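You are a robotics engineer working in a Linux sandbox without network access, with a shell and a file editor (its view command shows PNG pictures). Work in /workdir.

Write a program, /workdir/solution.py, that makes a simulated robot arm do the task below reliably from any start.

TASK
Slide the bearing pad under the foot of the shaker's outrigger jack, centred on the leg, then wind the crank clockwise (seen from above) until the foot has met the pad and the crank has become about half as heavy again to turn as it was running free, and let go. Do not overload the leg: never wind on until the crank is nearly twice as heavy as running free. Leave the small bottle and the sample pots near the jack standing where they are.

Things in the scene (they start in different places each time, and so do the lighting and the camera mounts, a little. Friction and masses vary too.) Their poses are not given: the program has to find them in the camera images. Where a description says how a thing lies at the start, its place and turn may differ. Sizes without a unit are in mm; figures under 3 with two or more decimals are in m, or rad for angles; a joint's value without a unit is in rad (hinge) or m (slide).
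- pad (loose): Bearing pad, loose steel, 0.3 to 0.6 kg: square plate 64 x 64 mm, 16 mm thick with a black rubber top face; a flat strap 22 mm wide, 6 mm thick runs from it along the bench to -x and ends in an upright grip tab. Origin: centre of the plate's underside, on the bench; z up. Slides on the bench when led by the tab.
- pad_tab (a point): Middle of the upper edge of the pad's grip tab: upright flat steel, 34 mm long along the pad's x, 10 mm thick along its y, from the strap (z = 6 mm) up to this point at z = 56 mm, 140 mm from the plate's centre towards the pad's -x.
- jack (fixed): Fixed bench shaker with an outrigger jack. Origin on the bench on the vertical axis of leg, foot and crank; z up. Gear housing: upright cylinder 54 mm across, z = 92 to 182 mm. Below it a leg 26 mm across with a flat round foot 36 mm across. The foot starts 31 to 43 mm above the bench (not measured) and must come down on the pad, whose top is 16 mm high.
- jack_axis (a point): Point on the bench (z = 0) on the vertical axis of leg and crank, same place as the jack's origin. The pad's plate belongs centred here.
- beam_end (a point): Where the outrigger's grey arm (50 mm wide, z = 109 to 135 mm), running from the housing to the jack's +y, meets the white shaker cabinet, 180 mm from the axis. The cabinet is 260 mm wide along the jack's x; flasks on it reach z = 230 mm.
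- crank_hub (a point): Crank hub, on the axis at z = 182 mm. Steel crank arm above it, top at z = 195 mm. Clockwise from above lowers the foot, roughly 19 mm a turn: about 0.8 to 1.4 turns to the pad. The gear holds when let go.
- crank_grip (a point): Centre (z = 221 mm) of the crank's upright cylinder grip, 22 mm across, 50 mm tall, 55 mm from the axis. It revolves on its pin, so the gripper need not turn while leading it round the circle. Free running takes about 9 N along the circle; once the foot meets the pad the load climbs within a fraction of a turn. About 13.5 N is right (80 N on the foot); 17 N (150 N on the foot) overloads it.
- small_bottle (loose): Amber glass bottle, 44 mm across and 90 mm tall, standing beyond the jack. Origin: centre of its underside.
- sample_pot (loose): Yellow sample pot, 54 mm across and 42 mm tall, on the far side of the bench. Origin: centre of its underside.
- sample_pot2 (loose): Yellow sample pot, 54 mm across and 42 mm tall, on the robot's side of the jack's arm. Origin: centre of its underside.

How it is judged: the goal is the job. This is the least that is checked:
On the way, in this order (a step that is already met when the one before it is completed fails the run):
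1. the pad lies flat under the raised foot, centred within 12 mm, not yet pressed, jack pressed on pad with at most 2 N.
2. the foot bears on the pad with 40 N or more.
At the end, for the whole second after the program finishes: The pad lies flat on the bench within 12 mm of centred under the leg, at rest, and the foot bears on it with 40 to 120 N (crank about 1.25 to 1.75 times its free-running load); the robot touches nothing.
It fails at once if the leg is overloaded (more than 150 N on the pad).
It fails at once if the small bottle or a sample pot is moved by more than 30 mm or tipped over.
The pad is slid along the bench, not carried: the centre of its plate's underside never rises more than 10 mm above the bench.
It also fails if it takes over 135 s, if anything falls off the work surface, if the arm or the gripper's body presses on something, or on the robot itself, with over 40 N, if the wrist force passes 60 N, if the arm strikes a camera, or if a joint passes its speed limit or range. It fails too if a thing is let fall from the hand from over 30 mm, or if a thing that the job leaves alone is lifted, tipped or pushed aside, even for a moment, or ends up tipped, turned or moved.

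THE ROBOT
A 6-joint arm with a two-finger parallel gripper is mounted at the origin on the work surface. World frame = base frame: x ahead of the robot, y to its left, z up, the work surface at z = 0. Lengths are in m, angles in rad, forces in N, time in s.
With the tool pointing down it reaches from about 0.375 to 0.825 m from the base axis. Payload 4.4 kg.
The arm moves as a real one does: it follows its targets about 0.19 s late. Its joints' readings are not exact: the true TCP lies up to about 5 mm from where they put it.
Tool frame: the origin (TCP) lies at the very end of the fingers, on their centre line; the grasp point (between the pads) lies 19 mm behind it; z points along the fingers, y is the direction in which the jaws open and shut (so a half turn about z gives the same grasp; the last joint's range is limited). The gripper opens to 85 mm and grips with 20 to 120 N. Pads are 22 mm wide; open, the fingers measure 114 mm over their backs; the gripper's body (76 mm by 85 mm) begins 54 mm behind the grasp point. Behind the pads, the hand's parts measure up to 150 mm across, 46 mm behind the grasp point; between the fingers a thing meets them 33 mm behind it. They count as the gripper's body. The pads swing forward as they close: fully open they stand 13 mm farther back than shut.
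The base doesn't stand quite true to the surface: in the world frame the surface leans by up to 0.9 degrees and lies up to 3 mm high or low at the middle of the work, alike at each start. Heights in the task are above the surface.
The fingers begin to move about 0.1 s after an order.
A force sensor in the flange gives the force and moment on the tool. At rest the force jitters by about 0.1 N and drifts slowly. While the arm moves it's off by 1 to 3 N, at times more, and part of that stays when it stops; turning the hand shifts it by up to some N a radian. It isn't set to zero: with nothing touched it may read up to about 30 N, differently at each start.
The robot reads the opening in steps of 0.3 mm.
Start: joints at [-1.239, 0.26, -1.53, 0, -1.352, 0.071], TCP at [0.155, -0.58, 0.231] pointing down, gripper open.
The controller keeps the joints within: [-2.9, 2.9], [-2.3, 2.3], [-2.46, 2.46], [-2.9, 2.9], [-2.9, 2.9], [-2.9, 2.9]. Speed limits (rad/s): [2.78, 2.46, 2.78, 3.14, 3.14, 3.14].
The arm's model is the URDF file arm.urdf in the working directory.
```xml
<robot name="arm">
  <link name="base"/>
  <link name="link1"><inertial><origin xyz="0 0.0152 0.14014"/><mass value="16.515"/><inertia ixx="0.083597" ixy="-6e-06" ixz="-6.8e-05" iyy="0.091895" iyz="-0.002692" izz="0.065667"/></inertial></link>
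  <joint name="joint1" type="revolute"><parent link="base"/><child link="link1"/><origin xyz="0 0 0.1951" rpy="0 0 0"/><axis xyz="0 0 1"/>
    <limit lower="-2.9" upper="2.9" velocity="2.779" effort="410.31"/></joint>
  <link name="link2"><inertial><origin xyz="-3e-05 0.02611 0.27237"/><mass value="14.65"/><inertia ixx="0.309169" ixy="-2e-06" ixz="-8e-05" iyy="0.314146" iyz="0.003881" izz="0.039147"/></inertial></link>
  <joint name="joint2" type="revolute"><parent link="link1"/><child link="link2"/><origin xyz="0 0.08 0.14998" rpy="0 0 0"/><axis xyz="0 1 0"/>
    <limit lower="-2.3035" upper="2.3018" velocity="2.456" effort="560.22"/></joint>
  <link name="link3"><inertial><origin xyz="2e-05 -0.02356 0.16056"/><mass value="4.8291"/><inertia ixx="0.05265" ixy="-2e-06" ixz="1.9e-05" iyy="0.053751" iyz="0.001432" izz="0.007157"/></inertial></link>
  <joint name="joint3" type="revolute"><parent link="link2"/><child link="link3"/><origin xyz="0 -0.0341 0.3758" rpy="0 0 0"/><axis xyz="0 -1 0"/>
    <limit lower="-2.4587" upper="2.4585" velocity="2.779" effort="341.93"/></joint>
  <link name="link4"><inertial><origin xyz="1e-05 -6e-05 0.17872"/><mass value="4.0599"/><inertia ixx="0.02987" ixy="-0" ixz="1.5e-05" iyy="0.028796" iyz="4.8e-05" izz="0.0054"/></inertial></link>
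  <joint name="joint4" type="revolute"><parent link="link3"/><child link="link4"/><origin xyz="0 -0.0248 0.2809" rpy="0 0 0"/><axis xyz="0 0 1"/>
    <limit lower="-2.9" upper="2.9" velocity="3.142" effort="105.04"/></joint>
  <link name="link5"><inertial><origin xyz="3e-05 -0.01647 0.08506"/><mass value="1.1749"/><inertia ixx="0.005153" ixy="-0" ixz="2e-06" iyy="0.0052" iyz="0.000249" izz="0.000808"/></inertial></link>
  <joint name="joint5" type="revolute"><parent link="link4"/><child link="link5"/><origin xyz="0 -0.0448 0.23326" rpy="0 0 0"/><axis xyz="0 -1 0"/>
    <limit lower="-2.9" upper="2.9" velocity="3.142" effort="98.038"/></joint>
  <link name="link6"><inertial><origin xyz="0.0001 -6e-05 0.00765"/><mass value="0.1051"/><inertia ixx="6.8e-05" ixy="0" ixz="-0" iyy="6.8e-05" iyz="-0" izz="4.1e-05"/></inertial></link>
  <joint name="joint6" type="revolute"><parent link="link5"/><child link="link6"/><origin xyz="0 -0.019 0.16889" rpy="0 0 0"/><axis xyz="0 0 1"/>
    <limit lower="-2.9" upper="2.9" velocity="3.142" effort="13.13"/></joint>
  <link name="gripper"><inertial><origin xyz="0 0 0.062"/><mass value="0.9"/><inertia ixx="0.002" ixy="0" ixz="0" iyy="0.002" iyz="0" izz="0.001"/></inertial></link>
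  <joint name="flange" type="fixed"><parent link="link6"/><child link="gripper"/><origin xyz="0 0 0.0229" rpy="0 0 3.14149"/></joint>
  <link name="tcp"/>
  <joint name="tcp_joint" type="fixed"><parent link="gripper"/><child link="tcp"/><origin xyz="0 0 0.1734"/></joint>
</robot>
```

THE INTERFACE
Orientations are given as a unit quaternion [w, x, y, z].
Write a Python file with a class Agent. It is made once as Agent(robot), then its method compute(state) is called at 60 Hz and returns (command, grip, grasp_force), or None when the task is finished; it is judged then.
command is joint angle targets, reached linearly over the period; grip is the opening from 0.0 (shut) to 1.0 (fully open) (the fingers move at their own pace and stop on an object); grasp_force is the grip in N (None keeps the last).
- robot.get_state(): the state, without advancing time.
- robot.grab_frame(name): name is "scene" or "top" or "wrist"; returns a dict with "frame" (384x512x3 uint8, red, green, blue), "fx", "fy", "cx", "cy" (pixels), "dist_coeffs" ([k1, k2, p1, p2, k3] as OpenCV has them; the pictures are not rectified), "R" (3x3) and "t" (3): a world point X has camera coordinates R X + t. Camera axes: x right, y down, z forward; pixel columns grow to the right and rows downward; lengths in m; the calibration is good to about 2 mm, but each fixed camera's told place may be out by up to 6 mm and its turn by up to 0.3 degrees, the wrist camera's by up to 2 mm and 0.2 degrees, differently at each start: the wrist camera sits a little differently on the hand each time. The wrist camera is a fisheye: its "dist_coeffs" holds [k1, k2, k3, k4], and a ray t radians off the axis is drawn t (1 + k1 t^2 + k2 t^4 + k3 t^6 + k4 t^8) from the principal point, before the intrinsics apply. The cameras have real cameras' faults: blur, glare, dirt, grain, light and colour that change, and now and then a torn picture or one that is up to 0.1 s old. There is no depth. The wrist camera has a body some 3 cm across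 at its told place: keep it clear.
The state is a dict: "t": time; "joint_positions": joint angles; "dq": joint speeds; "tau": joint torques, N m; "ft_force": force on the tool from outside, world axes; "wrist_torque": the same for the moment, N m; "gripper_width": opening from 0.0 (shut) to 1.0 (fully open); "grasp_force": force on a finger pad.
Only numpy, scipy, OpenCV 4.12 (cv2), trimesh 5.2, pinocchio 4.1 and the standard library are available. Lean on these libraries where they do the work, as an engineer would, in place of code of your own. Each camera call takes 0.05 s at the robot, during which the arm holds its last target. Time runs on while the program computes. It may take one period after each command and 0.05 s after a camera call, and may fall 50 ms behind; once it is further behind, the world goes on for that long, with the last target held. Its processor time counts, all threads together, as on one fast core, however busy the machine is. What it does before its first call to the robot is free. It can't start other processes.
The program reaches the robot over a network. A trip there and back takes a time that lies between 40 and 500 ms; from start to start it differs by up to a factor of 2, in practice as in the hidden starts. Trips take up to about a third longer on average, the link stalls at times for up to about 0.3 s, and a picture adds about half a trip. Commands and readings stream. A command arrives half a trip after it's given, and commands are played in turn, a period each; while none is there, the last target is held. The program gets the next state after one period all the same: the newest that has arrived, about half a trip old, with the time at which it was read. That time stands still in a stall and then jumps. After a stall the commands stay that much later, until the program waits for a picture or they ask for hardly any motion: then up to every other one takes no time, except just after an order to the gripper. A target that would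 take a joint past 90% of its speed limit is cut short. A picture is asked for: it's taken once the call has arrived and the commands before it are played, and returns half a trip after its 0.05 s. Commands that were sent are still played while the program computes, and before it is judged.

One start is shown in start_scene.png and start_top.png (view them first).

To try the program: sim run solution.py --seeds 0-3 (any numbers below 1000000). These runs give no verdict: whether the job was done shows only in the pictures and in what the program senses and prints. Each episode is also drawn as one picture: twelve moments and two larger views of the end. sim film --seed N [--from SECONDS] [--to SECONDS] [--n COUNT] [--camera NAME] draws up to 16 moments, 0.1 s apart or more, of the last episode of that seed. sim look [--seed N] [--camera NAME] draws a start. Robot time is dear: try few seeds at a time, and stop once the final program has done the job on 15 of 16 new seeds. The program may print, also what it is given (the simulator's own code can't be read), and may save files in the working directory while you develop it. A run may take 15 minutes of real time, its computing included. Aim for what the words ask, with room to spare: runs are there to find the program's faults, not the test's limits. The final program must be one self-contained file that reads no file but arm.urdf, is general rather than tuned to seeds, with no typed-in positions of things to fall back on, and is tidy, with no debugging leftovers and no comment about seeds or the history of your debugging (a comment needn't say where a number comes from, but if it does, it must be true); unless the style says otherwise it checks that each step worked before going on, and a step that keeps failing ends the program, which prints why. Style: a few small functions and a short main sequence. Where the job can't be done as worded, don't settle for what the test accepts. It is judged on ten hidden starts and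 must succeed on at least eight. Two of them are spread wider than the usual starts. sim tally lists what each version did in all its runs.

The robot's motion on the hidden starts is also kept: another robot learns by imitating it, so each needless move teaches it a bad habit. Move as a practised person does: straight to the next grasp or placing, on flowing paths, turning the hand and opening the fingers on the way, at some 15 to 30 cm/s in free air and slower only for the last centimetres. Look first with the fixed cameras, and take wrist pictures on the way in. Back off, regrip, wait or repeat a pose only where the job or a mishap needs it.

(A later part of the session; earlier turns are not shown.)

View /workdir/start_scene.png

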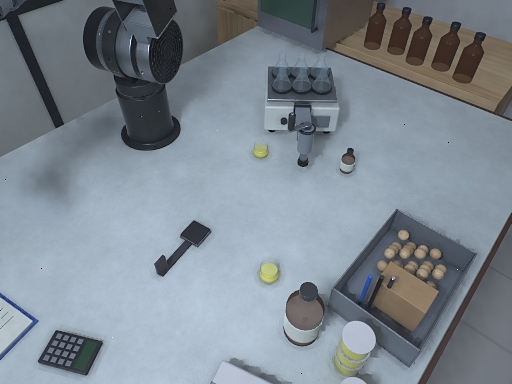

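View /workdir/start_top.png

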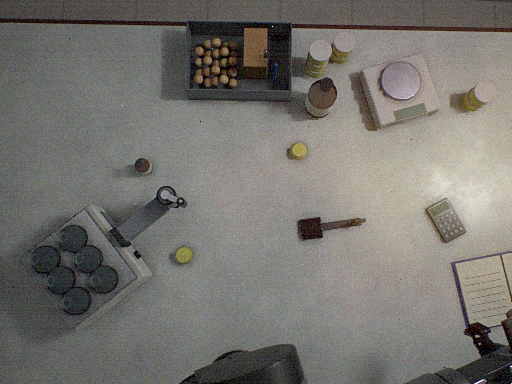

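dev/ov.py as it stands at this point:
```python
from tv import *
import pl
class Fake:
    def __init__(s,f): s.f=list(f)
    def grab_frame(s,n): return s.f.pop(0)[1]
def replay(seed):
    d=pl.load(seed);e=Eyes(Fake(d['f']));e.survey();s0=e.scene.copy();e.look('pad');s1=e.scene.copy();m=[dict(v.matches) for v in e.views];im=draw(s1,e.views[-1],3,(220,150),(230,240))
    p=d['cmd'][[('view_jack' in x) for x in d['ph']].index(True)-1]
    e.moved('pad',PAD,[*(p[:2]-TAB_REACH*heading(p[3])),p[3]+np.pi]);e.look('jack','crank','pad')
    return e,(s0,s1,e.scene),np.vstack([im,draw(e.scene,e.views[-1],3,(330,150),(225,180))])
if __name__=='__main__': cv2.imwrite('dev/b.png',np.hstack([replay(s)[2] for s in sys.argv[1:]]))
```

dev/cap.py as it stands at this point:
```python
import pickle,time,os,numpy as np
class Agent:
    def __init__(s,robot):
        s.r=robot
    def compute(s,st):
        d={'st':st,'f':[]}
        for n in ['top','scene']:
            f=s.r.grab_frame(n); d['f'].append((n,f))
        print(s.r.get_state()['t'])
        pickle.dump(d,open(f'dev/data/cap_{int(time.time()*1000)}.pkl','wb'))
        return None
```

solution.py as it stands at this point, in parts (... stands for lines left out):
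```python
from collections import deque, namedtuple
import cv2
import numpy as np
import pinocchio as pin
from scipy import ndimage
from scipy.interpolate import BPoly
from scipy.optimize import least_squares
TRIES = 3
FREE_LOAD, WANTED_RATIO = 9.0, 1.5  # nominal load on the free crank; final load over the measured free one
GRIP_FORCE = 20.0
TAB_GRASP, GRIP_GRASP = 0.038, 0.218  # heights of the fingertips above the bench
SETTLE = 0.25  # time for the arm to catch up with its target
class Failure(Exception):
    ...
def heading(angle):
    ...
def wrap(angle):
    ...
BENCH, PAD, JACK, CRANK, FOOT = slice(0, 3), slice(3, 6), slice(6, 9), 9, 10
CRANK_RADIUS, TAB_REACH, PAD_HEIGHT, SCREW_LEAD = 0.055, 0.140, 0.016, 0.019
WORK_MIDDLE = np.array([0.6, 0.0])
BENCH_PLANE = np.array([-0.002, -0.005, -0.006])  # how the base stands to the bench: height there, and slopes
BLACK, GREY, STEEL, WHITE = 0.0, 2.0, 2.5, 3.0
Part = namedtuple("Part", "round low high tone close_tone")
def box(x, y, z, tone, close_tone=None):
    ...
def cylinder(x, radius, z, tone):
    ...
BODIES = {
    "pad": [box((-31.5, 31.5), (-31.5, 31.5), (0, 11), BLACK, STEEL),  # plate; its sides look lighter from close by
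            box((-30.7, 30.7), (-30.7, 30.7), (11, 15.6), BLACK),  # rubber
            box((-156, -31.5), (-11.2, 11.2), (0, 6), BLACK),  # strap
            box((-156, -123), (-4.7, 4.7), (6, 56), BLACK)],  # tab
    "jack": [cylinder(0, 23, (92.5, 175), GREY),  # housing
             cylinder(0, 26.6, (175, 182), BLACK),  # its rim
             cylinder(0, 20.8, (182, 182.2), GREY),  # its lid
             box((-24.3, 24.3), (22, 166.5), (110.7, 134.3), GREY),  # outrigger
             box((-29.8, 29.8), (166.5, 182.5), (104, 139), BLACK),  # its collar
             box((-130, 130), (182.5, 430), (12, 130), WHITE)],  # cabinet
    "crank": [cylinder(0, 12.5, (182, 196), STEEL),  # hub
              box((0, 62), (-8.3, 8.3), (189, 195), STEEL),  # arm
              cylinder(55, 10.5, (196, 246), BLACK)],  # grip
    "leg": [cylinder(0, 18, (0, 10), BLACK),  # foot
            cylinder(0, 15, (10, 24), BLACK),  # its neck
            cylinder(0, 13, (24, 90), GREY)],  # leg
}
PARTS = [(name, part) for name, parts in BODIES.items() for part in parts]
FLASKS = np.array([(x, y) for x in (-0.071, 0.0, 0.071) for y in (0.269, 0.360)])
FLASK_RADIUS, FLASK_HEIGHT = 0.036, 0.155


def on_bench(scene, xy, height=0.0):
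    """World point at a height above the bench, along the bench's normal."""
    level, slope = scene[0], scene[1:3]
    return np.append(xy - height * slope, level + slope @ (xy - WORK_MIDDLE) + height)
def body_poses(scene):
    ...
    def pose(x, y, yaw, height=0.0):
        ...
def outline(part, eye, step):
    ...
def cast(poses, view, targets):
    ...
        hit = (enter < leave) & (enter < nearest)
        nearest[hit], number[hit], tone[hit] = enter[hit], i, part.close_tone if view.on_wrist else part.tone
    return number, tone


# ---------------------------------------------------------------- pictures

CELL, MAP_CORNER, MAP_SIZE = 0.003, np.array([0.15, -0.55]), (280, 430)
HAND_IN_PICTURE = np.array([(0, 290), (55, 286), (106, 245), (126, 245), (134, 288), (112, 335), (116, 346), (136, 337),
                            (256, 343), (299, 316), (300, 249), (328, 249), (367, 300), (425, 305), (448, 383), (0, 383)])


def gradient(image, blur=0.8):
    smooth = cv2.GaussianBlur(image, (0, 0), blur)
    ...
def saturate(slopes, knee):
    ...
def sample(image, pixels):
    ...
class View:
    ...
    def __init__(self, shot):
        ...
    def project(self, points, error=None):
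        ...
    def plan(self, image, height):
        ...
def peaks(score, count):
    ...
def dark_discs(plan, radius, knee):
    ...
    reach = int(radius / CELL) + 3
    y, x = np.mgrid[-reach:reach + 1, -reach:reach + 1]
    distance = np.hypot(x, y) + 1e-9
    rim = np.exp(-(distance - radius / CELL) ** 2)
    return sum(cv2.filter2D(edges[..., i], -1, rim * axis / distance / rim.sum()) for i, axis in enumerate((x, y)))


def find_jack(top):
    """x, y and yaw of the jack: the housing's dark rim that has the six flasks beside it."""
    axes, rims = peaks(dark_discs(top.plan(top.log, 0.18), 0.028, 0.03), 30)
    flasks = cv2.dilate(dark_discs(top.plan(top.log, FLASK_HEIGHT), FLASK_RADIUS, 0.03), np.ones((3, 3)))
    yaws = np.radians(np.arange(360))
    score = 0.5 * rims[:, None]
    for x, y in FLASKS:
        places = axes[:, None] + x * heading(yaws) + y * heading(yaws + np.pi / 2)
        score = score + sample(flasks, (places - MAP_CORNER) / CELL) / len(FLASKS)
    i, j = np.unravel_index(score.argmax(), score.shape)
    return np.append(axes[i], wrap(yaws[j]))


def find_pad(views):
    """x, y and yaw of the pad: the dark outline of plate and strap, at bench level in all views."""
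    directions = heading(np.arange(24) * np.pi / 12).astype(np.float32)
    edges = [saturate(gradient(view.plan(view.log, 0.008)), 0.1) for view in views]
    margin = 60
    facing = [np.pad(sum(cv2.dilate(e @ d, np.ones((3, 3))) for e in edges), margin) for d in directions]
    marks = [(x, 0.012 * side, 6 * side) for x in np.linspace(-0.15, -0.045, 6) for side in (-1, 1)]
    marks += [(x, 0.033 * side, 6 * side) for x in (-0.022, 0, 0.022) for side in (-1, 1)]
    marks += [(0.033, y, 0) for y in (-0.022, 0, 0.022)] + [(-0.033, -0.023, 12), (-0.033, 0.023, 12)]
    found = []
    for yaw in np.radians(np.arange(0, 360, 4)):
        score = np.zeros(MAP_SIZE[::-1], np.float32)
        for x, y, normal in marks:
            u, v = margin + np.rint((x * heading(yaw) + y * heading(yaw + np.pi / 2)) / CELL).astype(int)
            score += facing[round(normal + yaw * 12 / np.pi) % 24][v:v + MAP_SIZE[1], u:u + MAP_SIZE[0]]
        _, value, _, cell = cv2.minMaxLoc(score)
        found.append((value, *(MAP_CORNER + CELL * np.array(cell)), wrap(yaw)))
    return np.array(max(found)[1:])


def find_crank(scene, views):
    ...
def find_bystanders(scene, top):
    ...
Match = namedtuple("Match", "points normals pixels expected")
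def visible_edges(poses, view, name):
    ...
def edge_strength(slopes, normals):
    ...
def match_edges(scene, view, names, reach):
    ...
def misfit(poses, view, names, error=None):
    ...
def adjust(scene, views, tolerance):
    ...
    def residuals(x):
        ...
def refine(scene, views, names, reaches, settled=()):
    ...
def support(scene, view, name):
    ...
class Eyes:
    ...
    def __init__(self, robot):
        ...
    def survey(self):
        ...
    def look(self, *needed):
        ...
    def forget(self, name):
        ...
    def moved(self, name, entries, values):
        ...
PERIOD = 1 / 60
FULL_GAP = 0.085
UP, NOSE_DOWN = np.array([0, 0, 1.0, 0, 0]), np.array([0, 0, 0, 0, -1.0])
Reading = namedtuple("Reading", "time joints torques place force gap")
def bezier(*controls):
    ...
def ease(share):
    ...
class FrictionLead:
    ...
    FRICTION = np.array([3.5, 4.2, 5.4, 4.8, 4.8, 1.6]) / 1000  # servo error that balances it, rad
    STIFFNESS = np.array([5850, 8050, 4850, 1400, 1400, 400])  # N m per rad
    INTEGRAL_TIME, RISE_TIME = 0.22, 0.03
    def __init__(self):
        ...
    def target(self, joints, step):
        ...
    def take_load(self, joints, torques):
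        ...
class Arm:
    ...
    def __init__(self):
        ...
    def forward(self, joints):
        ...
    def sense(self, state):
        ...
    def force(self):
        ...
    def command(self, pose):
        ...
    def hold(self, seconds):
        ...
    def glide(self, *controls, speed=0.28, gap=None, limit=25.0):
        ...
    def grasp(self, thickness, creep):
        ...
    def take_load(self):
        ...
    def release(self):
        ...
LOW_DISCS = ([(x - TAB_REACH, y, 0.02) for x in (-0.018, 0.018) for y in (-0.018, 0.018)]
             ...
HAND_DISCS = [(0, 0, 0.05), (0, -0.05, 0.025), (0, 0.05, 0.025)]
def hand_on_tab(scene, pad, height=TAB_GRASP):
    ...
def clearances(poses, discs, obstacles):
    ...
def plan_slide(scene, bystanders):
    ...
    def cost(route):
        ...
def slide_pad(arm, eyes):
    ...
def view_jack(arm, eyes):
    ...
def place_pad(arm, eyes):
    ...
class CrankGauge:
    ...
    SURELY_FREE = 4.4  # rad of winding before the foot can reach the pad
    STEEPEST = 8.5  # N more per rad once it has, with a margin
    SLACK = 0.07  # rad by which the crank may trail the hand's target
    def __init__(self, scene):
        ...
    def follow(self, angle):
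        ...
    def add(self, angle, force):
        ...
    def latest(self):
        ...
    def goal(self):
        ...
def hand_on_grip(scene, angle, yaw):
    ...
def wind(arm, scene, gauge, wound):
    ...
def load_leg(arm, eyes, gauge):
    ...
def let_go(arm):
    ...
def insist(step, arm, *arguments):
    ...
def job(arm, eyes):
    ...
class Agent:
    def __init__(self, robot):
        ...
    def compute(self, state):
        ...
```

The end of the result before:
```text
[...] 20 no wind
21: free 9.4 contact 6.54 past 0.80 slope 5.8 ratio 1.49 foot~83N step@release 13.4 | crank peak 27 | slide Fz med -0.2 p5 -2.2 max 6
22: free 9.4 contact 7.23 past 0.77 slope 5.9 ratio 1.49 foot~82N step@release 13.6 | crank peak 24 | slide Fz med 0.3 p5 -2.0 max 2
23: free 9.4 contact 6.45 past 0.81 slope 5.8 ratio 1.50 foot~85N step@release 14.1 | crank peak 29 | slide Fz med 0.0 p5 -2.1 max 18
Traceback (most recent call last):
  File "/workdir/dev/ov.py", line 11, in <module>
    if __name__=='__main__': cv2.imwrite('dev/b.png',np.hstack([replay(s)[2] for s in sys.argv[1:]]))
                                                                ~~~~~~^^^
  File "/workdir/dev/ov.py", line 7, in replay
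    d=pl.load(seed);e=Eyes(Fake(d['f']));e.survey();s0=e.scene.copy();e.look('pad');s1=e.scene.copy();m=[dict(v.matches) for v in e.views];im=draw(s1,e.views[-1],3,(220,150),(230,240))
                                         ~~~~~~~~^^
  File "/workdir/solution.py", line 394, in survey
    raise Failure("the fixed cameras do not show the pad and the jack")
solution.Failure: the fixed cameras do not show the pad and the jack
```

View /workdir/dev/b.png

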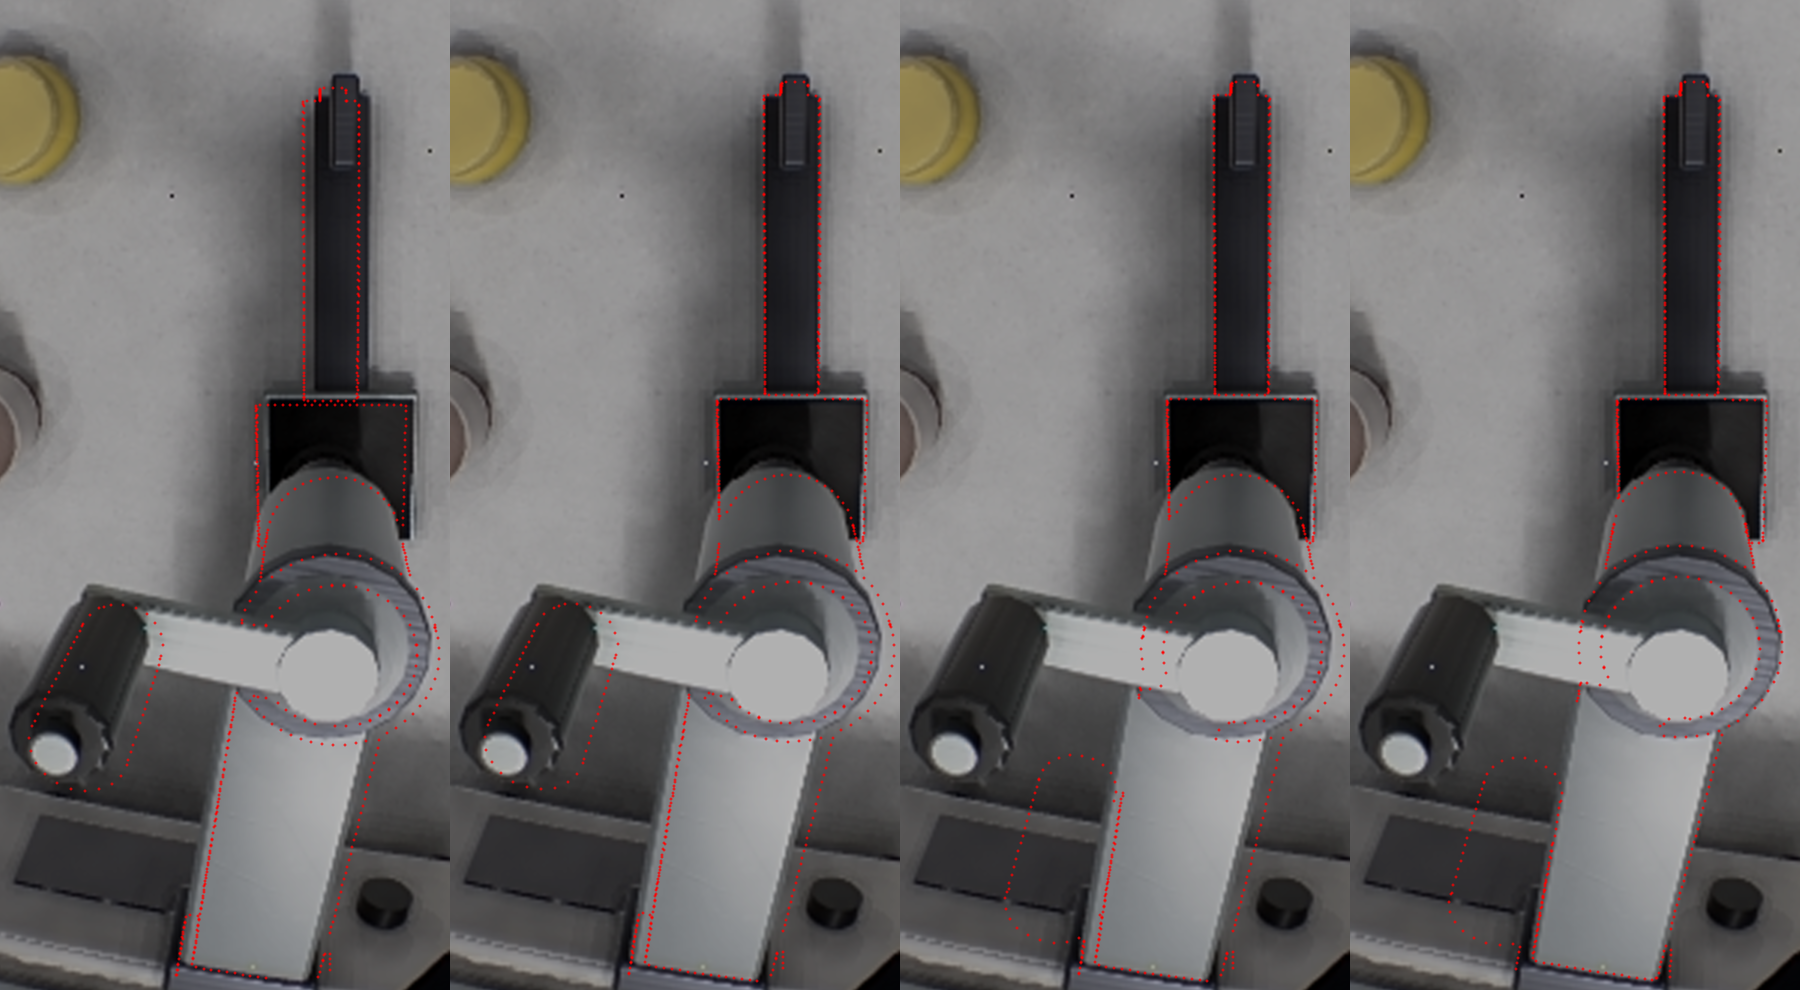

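```bash
cd /workdir; cat > dev/sv.py <<'E'
from ov import *
import os
I=[]
for sd in sys.argv[1:]:
    f=pickle.load(open(f'dev/data/r{sd}.pkl' if os.path.exists(f'dev/data/r{sd}.pkl') else f'dev/data/s{sd}.pkl','rb'))['f'][:2];e=Eyes(Fake(f*3))
    try: e.survey()
    except Failure as x: print(x)
    print(find_jack(View(f[0][1])),e.scene,np.round([support(e.scene,v,n) for v in e.views for n in BODIES],2))
    I.append(np.hstack([draw(e.scene,v,2,None) for v in e.views]))
cv2.imwrite('dev/b.png',np.vstack(I))
E
python dev/sv.py 20
```

View /workdir/dev/b.png

```text
the fixed cameras do not show the pad and the jack
[ 0.576  0.041 -1.449] [-0.002 -0.005 -0.006  0.518 -0.322  1.847  0.576  0.042 -1.488 -1.43   0.036] [0.97 0.29 0.8  0.   0.82 0.28 0.93 0.96]
```

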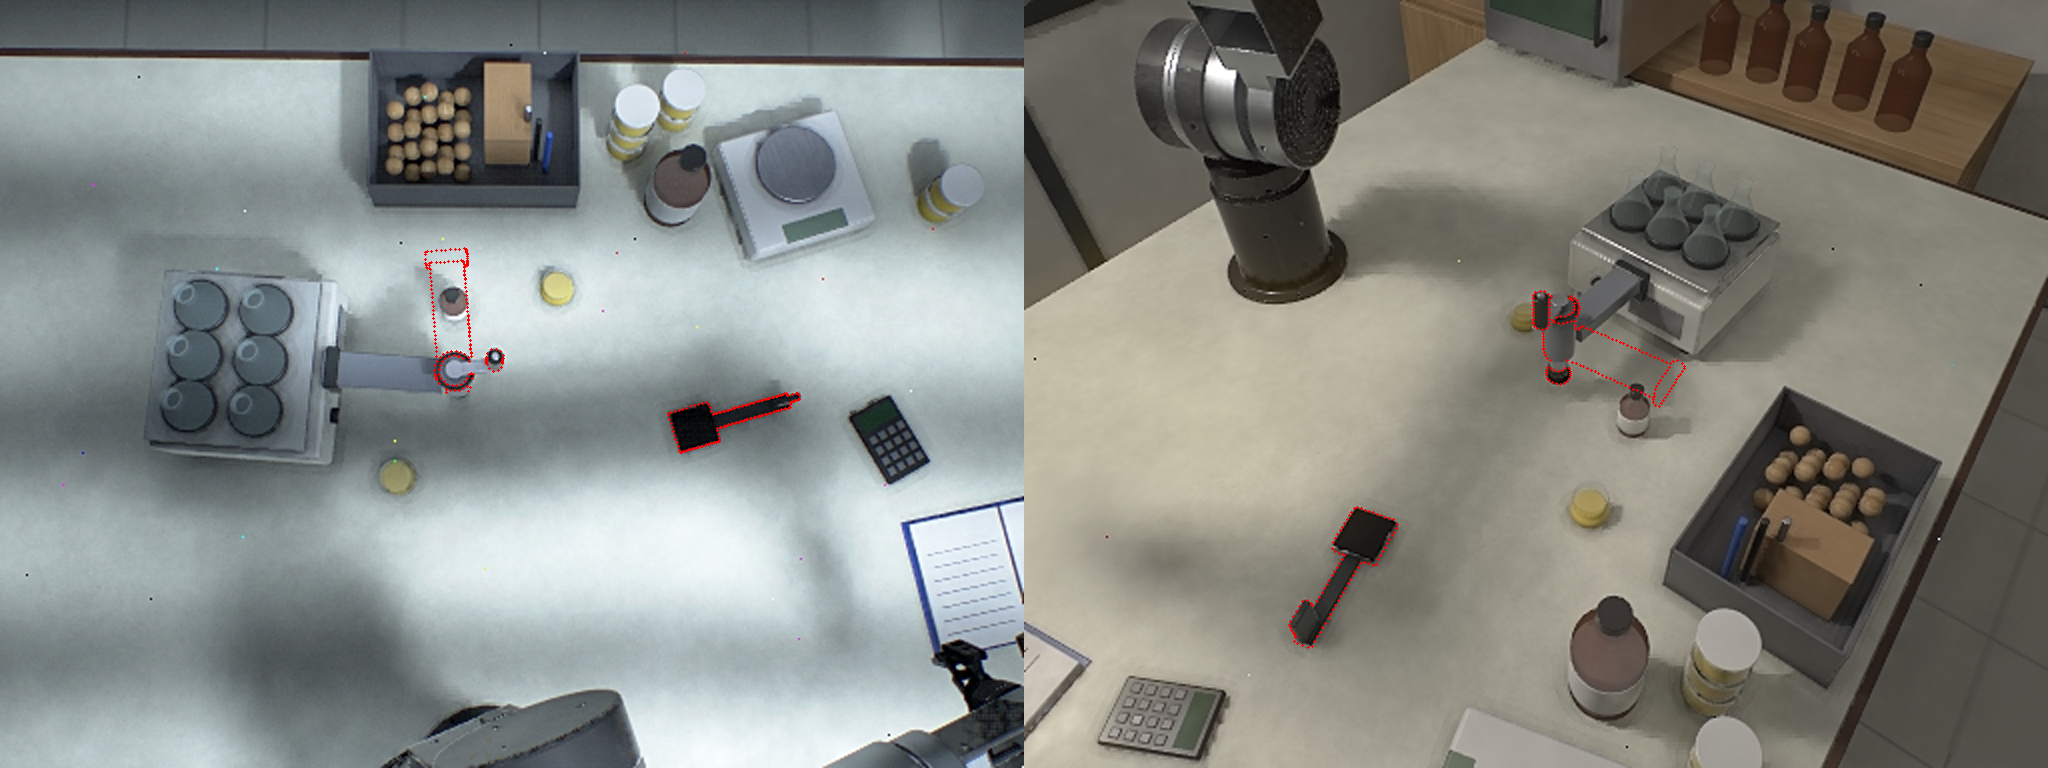

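```bash
cd /workdir; cat > dev/fl.py <<'E'
from ov import *
E_=[]
for i in range(16):
    d=L(i);e=Eyes(Fake([(0,d['top']),(0,d['scene'])]*3));e.survey();E_.append(e)
out=[]
for z in (.13,.145,.16):
    acc=0
    y,x=np.mgrid[-.06:.46:.001,-.16:.16:.001]
    for e in E_:
        R,o=body_poses(e.scene)['jack'];v=e.views[0];im=sample(v.log,v.project(np.c_[x.ravel(),y.ravel(),np.full(x.size,z)]@R.T+o).reshape(*x.shape,2));acc=acc+(im-im.mean())/im.std()
    out.append(acc)
cv2.imwrite('dev/b.png',cv2.resize(cv2.normalize(np.hstack(out),None,0,255,cv2.NORM_MINMAX).astype(np.uint8),None,fx=2,fy=2))
for r in (.033,.035,.037,.039,.041):
  res=[]
  for e in E_:
    v=e.views[0];m=dark_discs(v.plan(v.log,.15),r,.03);P,val=peaks(m,60);s=e.scene;loc=(P-s[6:8])@np.array([heading(s[8]),heading(s[8]+np.pi/2)]).T
    res.append([[*loc[k],val[k]] for f in FLASKS for k in [np.argmax(val-10*(np.linalg.norm(loc-f,axis=1)>.02))]])
  print(r,np.median(res,0).round(4).tolist(),np.min(np.mean(res,1)[:,2]))
E
python dev/fl.py
```

View /workdir/dev/b.png

```text
0.033 [[-0.0759, 0.2598, 0.4514], [-0.073, 0.3501, 0.4398], [-0.0009, 0.2585, 0.4119], [-0.0045, 0.3493, 0.3951], [0.0707, 0.2588, 0.4289], [0.0743, 0.3493, 0.4644]] 0.3387577682733536
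0.035 [[-0.0749, 0.2607, 0.4577], [-0.0749, 0.3537, 0.4405], [-0.0041, 0.2616, 0.3824], [-0.0059, 0.3539, 0.3855], [0.0687, 0.2612, 0.4505], [0.0689, 0.3524, 0.4618]] 0.3196508586406708
0.037 [[-0.0697, 0.269, 0.527], [-0.0704, 0.3579, 0.5447], [0.0008, 0.2676, 0.3711], [-0.0025, 0.357, 0.4612], [0.0684, 0.2683, 0.5903], [0.0679, 0.3578, 0.5567]] 0.31069374332825345
0.039 [[-0.0693, 0.2698, 0.6575], [-0.0694, 0.3593, 0.6921], [0.0006, 0.2696, 0.5647], [-0.0002, 0.3588, 0.5807], [0.0694, 0.2693, 0.7012], [0.069, 0.3584, 0.6944]] 0.4442729552586873
0.041 [[-0.0693, 0.2692, 0.696], [-0.0694, 0.3595, 0.7147], [0.0007, 0.2691, 0.6122], [0.0, 0.3592, 0.619], [0.0694, 0.2693, 0.7043], [0.0687, 0.3592, 0.6861]] 0.54490498205026
```

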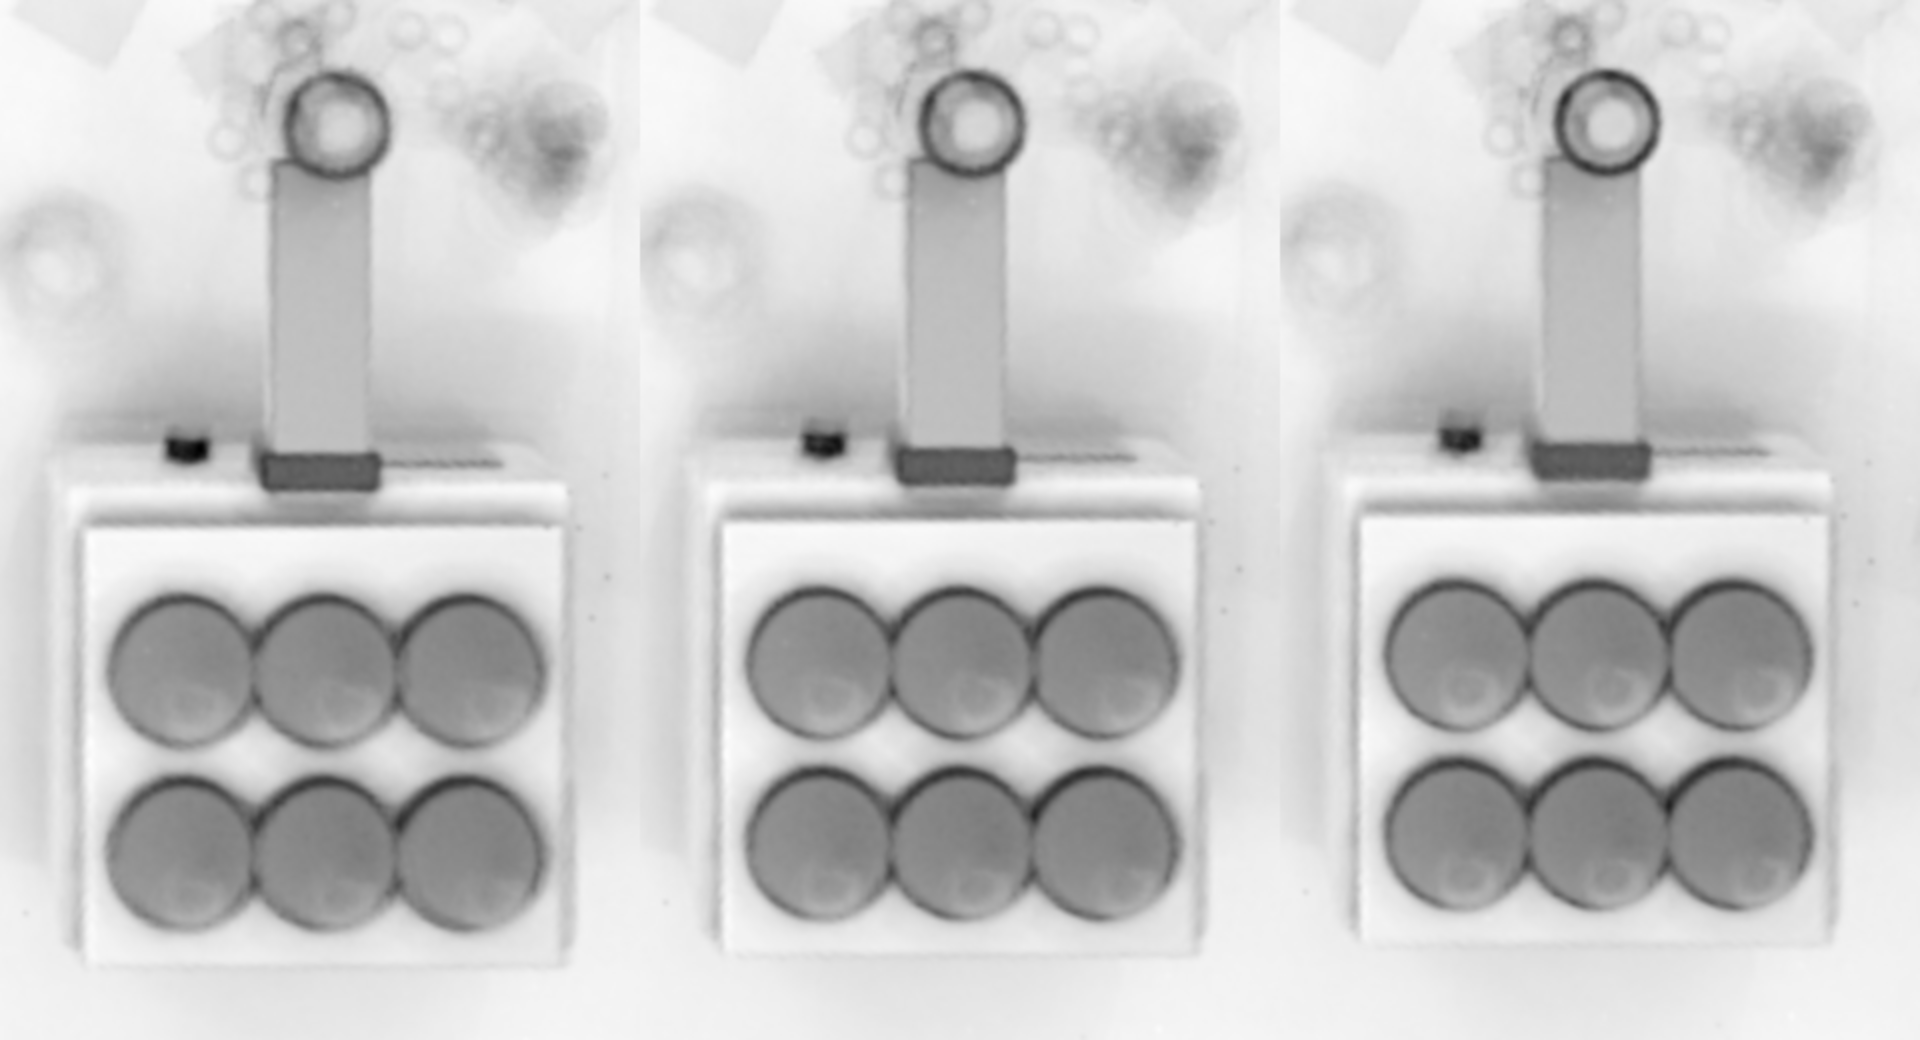

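```bash
cd /workdir; sed -i 's/(-0.071, 0.0, 0.071) for y in (0.269, 0.360)/(-0.069, 0.0, 0.069) for y in (0.269, 0.359)/; s/= 0.036, 0.155/= 0.0405, 0.150/; s/np.array(\[0.15, -0.55\]), (280, 430)/np.array([0.1, -0.55]), (300, 450)/' solution.py
for s in $(seq 30 53); do sim run dev/cap.py --seeds $s >/dev/null; mv dev/data/cap_* dev/data/s$s.pkl; done; for s in 20 21 22 23; do cp dev/data/r$s.pkl dev/data/s$s.pkl; done
cat > dev/mg.py <<'E'
from ov import *
import solution as S,inspect
exec(inspect.getsource(find_jack).replace("def find_jack","def mj").replace("    return np.append(axes","    far=(np.linalg.norm(axes-axes[i],axis=1)[:,None]>.02)|(abs(wrap(yaws-yaws[j]))>.15);return score.max(),score[far].max(),i\n    return np.append(axes"))
exec(inspect.getsource(find_pad).replace("def find_pad","def mp").replace("    return np.array(max","    F=np.array(found);b=F[F[:,0].argmax()];far=(np.linalg.norm(F[:,1:3]-b[1:3],axis=1)>.025)|(abs(wrap(F[:,3]-b[3]))>.3);return b[0],F[far,0].max()\n    return np.array(max"))
ims=[]
for i in [*range(16),20,21,22,23,*range(30,54)]:
    d=L(i);e=Eyes(Fake([(0,d['top']),(0,d['scene'])]*3))
    try: e.survey()
    except Failure: print('FAIL')
    s=e.scene;V=e.views;b=find_bystanders(s,V[0]);R=np.array([heading(s[8]),heading(s[8]+np.pi/2)])
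    print(i,np.round(mj(View(d['top'])),2),np.round(mp([View(d['top']),View(d['scene'])])),s[3:].round(2),round(s[10]*1e3),np.round([support(s,v,n) for v in V for n in ('pad','jack','crank')],2),(R@(b[-1,:2]-s[6:8])).round(2),((b[:,0]<.82)&(b[:,2]>.025)).sum())
    if i>=30:
        im=draw(s,V[0],1,None)
        for x,y,r_ in b: cv2.circle(im,tuple(V[0].project(np.array([[x,y,.04]]))[0].round().astype(int)),12,(255,0,0) if r_>.025 else (0,255,0),1)
        P=bezier(hand_on_tab(s,s[PAD]),*plan_slide(s,b))(np.linspace(0,1,6))
        for p in P: cv2.polylines(im,[V[0].project(np.array([[*p[:2],0],[*(p[:2]-.14*heading(p[3])),0]])).round().astype(np.int32)],False,(255,255,0))
        cv2.putText(im,f'{i} {clearances(P,LOW_DISCS,b).min()*1e3:.0f}',(100,280),0,.6,(0,0,0),2);ims.append(im[70:290,90:430])
cv2.imwrite('dev/b.png',cv2.resize(np.vstack([np.hstack(ims[r*4:r*4+4]) for r in range(6)]),None,fx=1.4,fy=1.4))
E
python dev/mg.py
```

View /workdir/dev/b.png

```text
0 [0.92 0.55 4.  ] [30. 20.] [ 0.54 -0.06  2.19  0.56 -0.05 -0.38  2.92  0.03] 35 [0.98 0.65 0.67 0.84 0.61 0.86] [0.12 0.05] 2
1 [0.87 0.63 1.  ] [32. 19.] [ 0.51 -0.04  2.21  0.62  0.12  0.23 -0.73  0.04] 40 [0.98 0.74 0.93 0.85 0.56 0.94] [0.13 0.02] 2
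2 [1.09 0.79 0.  ] [35. 23.] [ 0.5  -0.32  1.15  0.59  0.02 -0.33 -2.45  0.04] 37 [0.98 0.77 0.79 0.94 0.78 0.9 ] [0.12 0.03] 2
3 [1.01 0.67 0.  ] [35. 21.] [ 0.49 -0.24  2.    0.58  0.02  0.12  0.02  0.04] 42 [0.93 0.72 0.73 0.94 0.77 0.87] [0.13 0.02] 2
4 [1.09 0.69 0.  ] [35. 19.] [ 0.52 -0.16  2.23  0.57 -0.   -0.37 -2.52  0.04] 35 [0.92 0.68 0.86 1.   0.85 1.  ] [0.13 0.03] 2
5 [1.03 0.63 0.  ] [36. 23.] [ 0.43 -0.2   1.24  0.56  0.05 -0.07  0.01  0.04] 45 [1.   0.79 0.9  0.96 0.6  0.83] [0.12 0.02] 2
6 [1.04 0.64 0.  ] [34. 20.] [ 0.48 -0.17  1.93  0.59 -0.05 -0.13  2.49  0.03] 31 [0.95 0.66 0.86 0.98 0.8  0.9 ] [0.14 0.  ] 2
7 [1.01 0.61 0.  ] [35. 23.] [ 0.47 -0.16  1.74  0.57  0.19 -0.04 -0.94  0.04] 40 [0.97 0.8  0.9  0.95 0.66 0.88] [0.12 0.01] 2
8 [1.09 0.81 1.  ] [37. 23.] [ 0.53 -0.25  1.03  0.5   0.08  0.2  -3.01  0.03] 32 [0.99 0.72 0.93 0.89 0.71 0.86] [0.12 0.01] 2
9 [0.93 0.63 0.  ] [30. 20.] [ 0.68 -0.1   1.51  0.68 -0.06 -0.03 -2.63  0.04] 37 [0.98 0.74 0.85 0.88 0.68 0.83] [0.12 0.  ] 2
10 [0.99 0.6  1.  ] [33. 21.] [ 0.46 -0.05  1.83  0.58 -0.02 -0.27 -2.03  0.04] 39 [0.98 0.76 1.   0.72 0.6  0.8 ] [0.13 0.03] 2
11 [0.87 0.53 1.  ] [33. 20.] [ 0.52 -0.13  1.95  0.41 -0.01 -0.42 -0.72  0.04] 42 [0.99 0.73 0.87 0.98 0.87 0.74] [0.13 0.04] 2
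12 [1.1  0.78 0.  ] [36. 22.] [ 0.63 -0.08  1.9   0.54  0.04 -0.23 -1.34  0.04] 40 [0.92 0.69 0.9  0.93 0.79 0.9 ] [0.13 0.01] 2
13 [1.04 0.64 0.  ] [35. 21.] [ 0.6  -0.12  2.1   0.61 -0.01 -0.25 -0.27  0.04] 43 [0.99 0.71 0.97 0.91 0.67 0.86] [0.14 0.  ] 2
14 [1.07 0.69 0.  ] [35. 21.] [ 0.56 -0.18  1.76  0.51 -0.03  0.29 -2.    0.04] 36 [0.93 0.73 0.9  0.98 0.87 1.  ] [0.12 0.04] 2
15 [0.97 0.71 3.  ] [36. 21.] [ 0.48 -0.06  2.02  0.55  0.16 -0.26 -2.26  0.04] 37 [0.89 0.63 0.97 0.99 0.84 0.93] [0.14 0.03] 2
20 [1.   0.64 0.  ] [36. 21.] [ 0.52 -0.32  1.85  0.58  0.04 -0.08 -1.43  0.04] 37 [0.97 0.71 0.8  0.82 0.67 0.93] [0.13 0.02] 2
21 [1.03 0.64 1.  ] [34. 20.] [ 0.59 -0.13  2.17  0.59 -0.   -0.3  -2.52  0.04] 36 [0.96 0.63 0.9  0.98 0.67 1.  ] [0.14 0.06] 2
22 [0.97 0.61 1.  ] [33. 20.] [ 0.49 -0.15  1.42  0.57  0.11  0.25 -1.29  0.04] 38 [0.92 0.67 1.   0.96 0.82 0.77] [0.12 0.03] 2
23 [1.05 0.63 0.  ] [35. 19.] [ 0.57 -0.14  2.24  0.51  0.15 -0.16 -2.5   0.04] 36 [0.89 0.63 1.   0.94 0.84 1.  ] [0.13 0.  ] 2
30 [1.03 0.62 1.  ] [35. 20.] [ 0.48 -0.09  1.71  0.54  0.16  0.41 -2.44  0.03] 34 [0.97 0.68 1.   0.93 0.8  1.  ] [0.14 0.05] 2
31 [0.94 0.61 0.  ] [32. 20.] [ 0.53 -0.21  2.19  0.63 -0.03 -0.23 -2.66  0.04] 35 [0.95 0.68 0.7  0.96 0.76 0.9 ] [0.15 0.04] 2
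32 [1.  0.6 2. ] [34. 20.] [ 0.47 -0.15  2.04  0.6   0.   -0.42 -2.9   0.04] 36 [0.9  0.81 0.97 0.93 0.73 0.93] [0.13 0.03] 2
33 [1.  0.6 1. ] [33. 19.] [ 0.53 -0.24  1.21  0.57  0.14  0.07 -2.    0.04] 37 [0.95 0.86 0.97 0.87 0.69 0.9 ] [0.12 0.  ] 2
34 [1.07 0.66 0.  ] [34. 23.] [ 0.62 -0.12  1.66  0.57 -0.02 -0.   -1.65  0.04] 38 [0.98 0.72 0.76 0.98 0.84 0.93] [0.14 0.04] 2
35 [1.04 0.69 0.  ] [35. 19.] [ 0.47 -0.24  2.05  0.58  0.2   0.68  0.57  0.04] 41 [0.93 0.88 0.87 0.95 0.73 0.8 ] [0.12 0.06] 2
36 [1.02 0.61 1.  ] [35. 22.] [ 0.44 -0.19  1.45  0.5   0.02 -0.09 -2.54  0.04] 36 [0.9  0.72 1.   1.   0.73 0.9 ] [0.13 0.04] 2
37 [0.92 0.59 1.  ] [34. 23.] [ 0.5  -0.02  1.83  0.46  0.04  0.02 -0.98  0.04] 41 [0.99 0.82 0.58 0.95 0.75 0.83] [0.14 0.01] 2
38 [1.02 0.61 0.  ] [30. 20.] [ 0.55 -0.23  1.34  0.62  0.04  0.15  2.97  0.03] 33 [0.94 0.84 0.83 0.97 0.82 1.  ] [0.12 0.04] 2
39 [0.97 0.64 9.  ] [32. 21.] [ 0.52 -0.24  2.1   0.52  0.03 -0.1  -2.15  0.04] 37 [0.91 0.62 1.   0.98 0.69 0.97] [0.14 0.01] 2
40 [0.91 0.57 1.  ] [30. 18.] [ 0.56 -0.24  1.74  0.55  0.06 -0.29 -2.78  0.04] 37 [0.98 0.65 1.   0.93 0.62 0.89] [0.12 0.04] 2
41 [0.95 0.57 6.  ] [32. 19.] [ 0.47 -0.11  1.93  0.56  0.01  0.26 -2.85  0.03] 34 [0.88 0.69 0.88 0.99 0.88 0.96] [0.14 0.02] 2
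42 [1.08 0.67 0.  ] [34. 20.] [ 0.7  -0.1   1.39  0.56  0.02  0.11  0.02  0.04] 43 [0.94 0.77 0.93 0.97 0.85 0.97] [0.15 0.04] 2
FAIL
43 [0.65 0.61 0.  ] [29. 23.] [ 0.51 -0.06  2.14  0.59 -0.04  0.42  2.64  0.04] 42 [0.78 0.32 0.   0.77 0.11 0.31] [-0.07 -0.11] 2
44 [1.01 0.67 0.  ] [34. 20.] [ 0.5  -0.21  1.59  0.54  0.16  0.48  0.11  0.04] 41 [0.93 0.68 1.   0.97 0.73 0.59] [0.13 0.05] 2
45 [1.   0.62 1.  ] [28. 21.] [ 0.47 -0.11  1.6   0.52 -0.03 -0.01 -1.77  0.04] 39 [0.98 0.82 0.97 0.68 0.66 0.84] [0.14 0.04] 2
46 [0.98 0.58 1.  ] [34. 20.] [ 0.4  -0.25  1.55  0.63  0.01  0.14  2.97  0.03] 33 [0.95 0.72 1.   0.75 0.65 0.89] [0.13 0.04] 2
47 [1.   0.65 0.  ] [34. 20.] [ 0.58 -0.17  1.85  0.58  0.07 -0.16  2.55  0.03] 32 [0.91 0.63 0.96 0.96 0.77 1.  ] [0.14 0.03] 2
48 [0.97 0.61 0.  ] [35. 21.] [ 0.64 -0.09  1.84  0.54  0.03  0.26 -2.07  0.04] 36 [0.97 0.67 0.87 0.88 0.71 0.9 ] [0.12 0.03] 2
49 [0.99 0.69 2.  ] [35. 21.] [ 0.39 -0.26  1.64  0.62  0.16  0.25 -2.09  0.04] 36 [0.9  0.69 1.   0.92 0.72 0.83] [0.13 0.02] 2
50 [1.04 0.66 0.  ] [35. 21.] [ 0.51 -0.25  1.46  0.55  0.12  0.5  -0.16  0.04] 40 [0.9  0.79 1.   0.95 0.87 0.86] [0.13 0.02] 2
51 [0.97 0.63 0.  ] [34. 21.] [ 0.48 -0.27  1.18  0.54 -0.05 -0.42  2.99  0.04] 36 [0.93 0.77 1.   0.91 0.61 0.82] [0.14 0.01] 2
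52 [1.02 0.65 0.  ] [34. 19.] [ 0.57 -0.13  1.63  0.53  0.13 -0.29 -2.21  0.04] 37 [0.92 0.67 0.94 0.95 0.89 0.93] [0.13 0.  ] 2
53 [1.07 0.62 0.  ] [35. 20.] [ 0.44 -0.12  2.29  0.63  0.08  0.37  0.24  0.04] 43 [0.89 0.73 0.93 0.93 0.86 0.85] [0.13 0.04] 2
```

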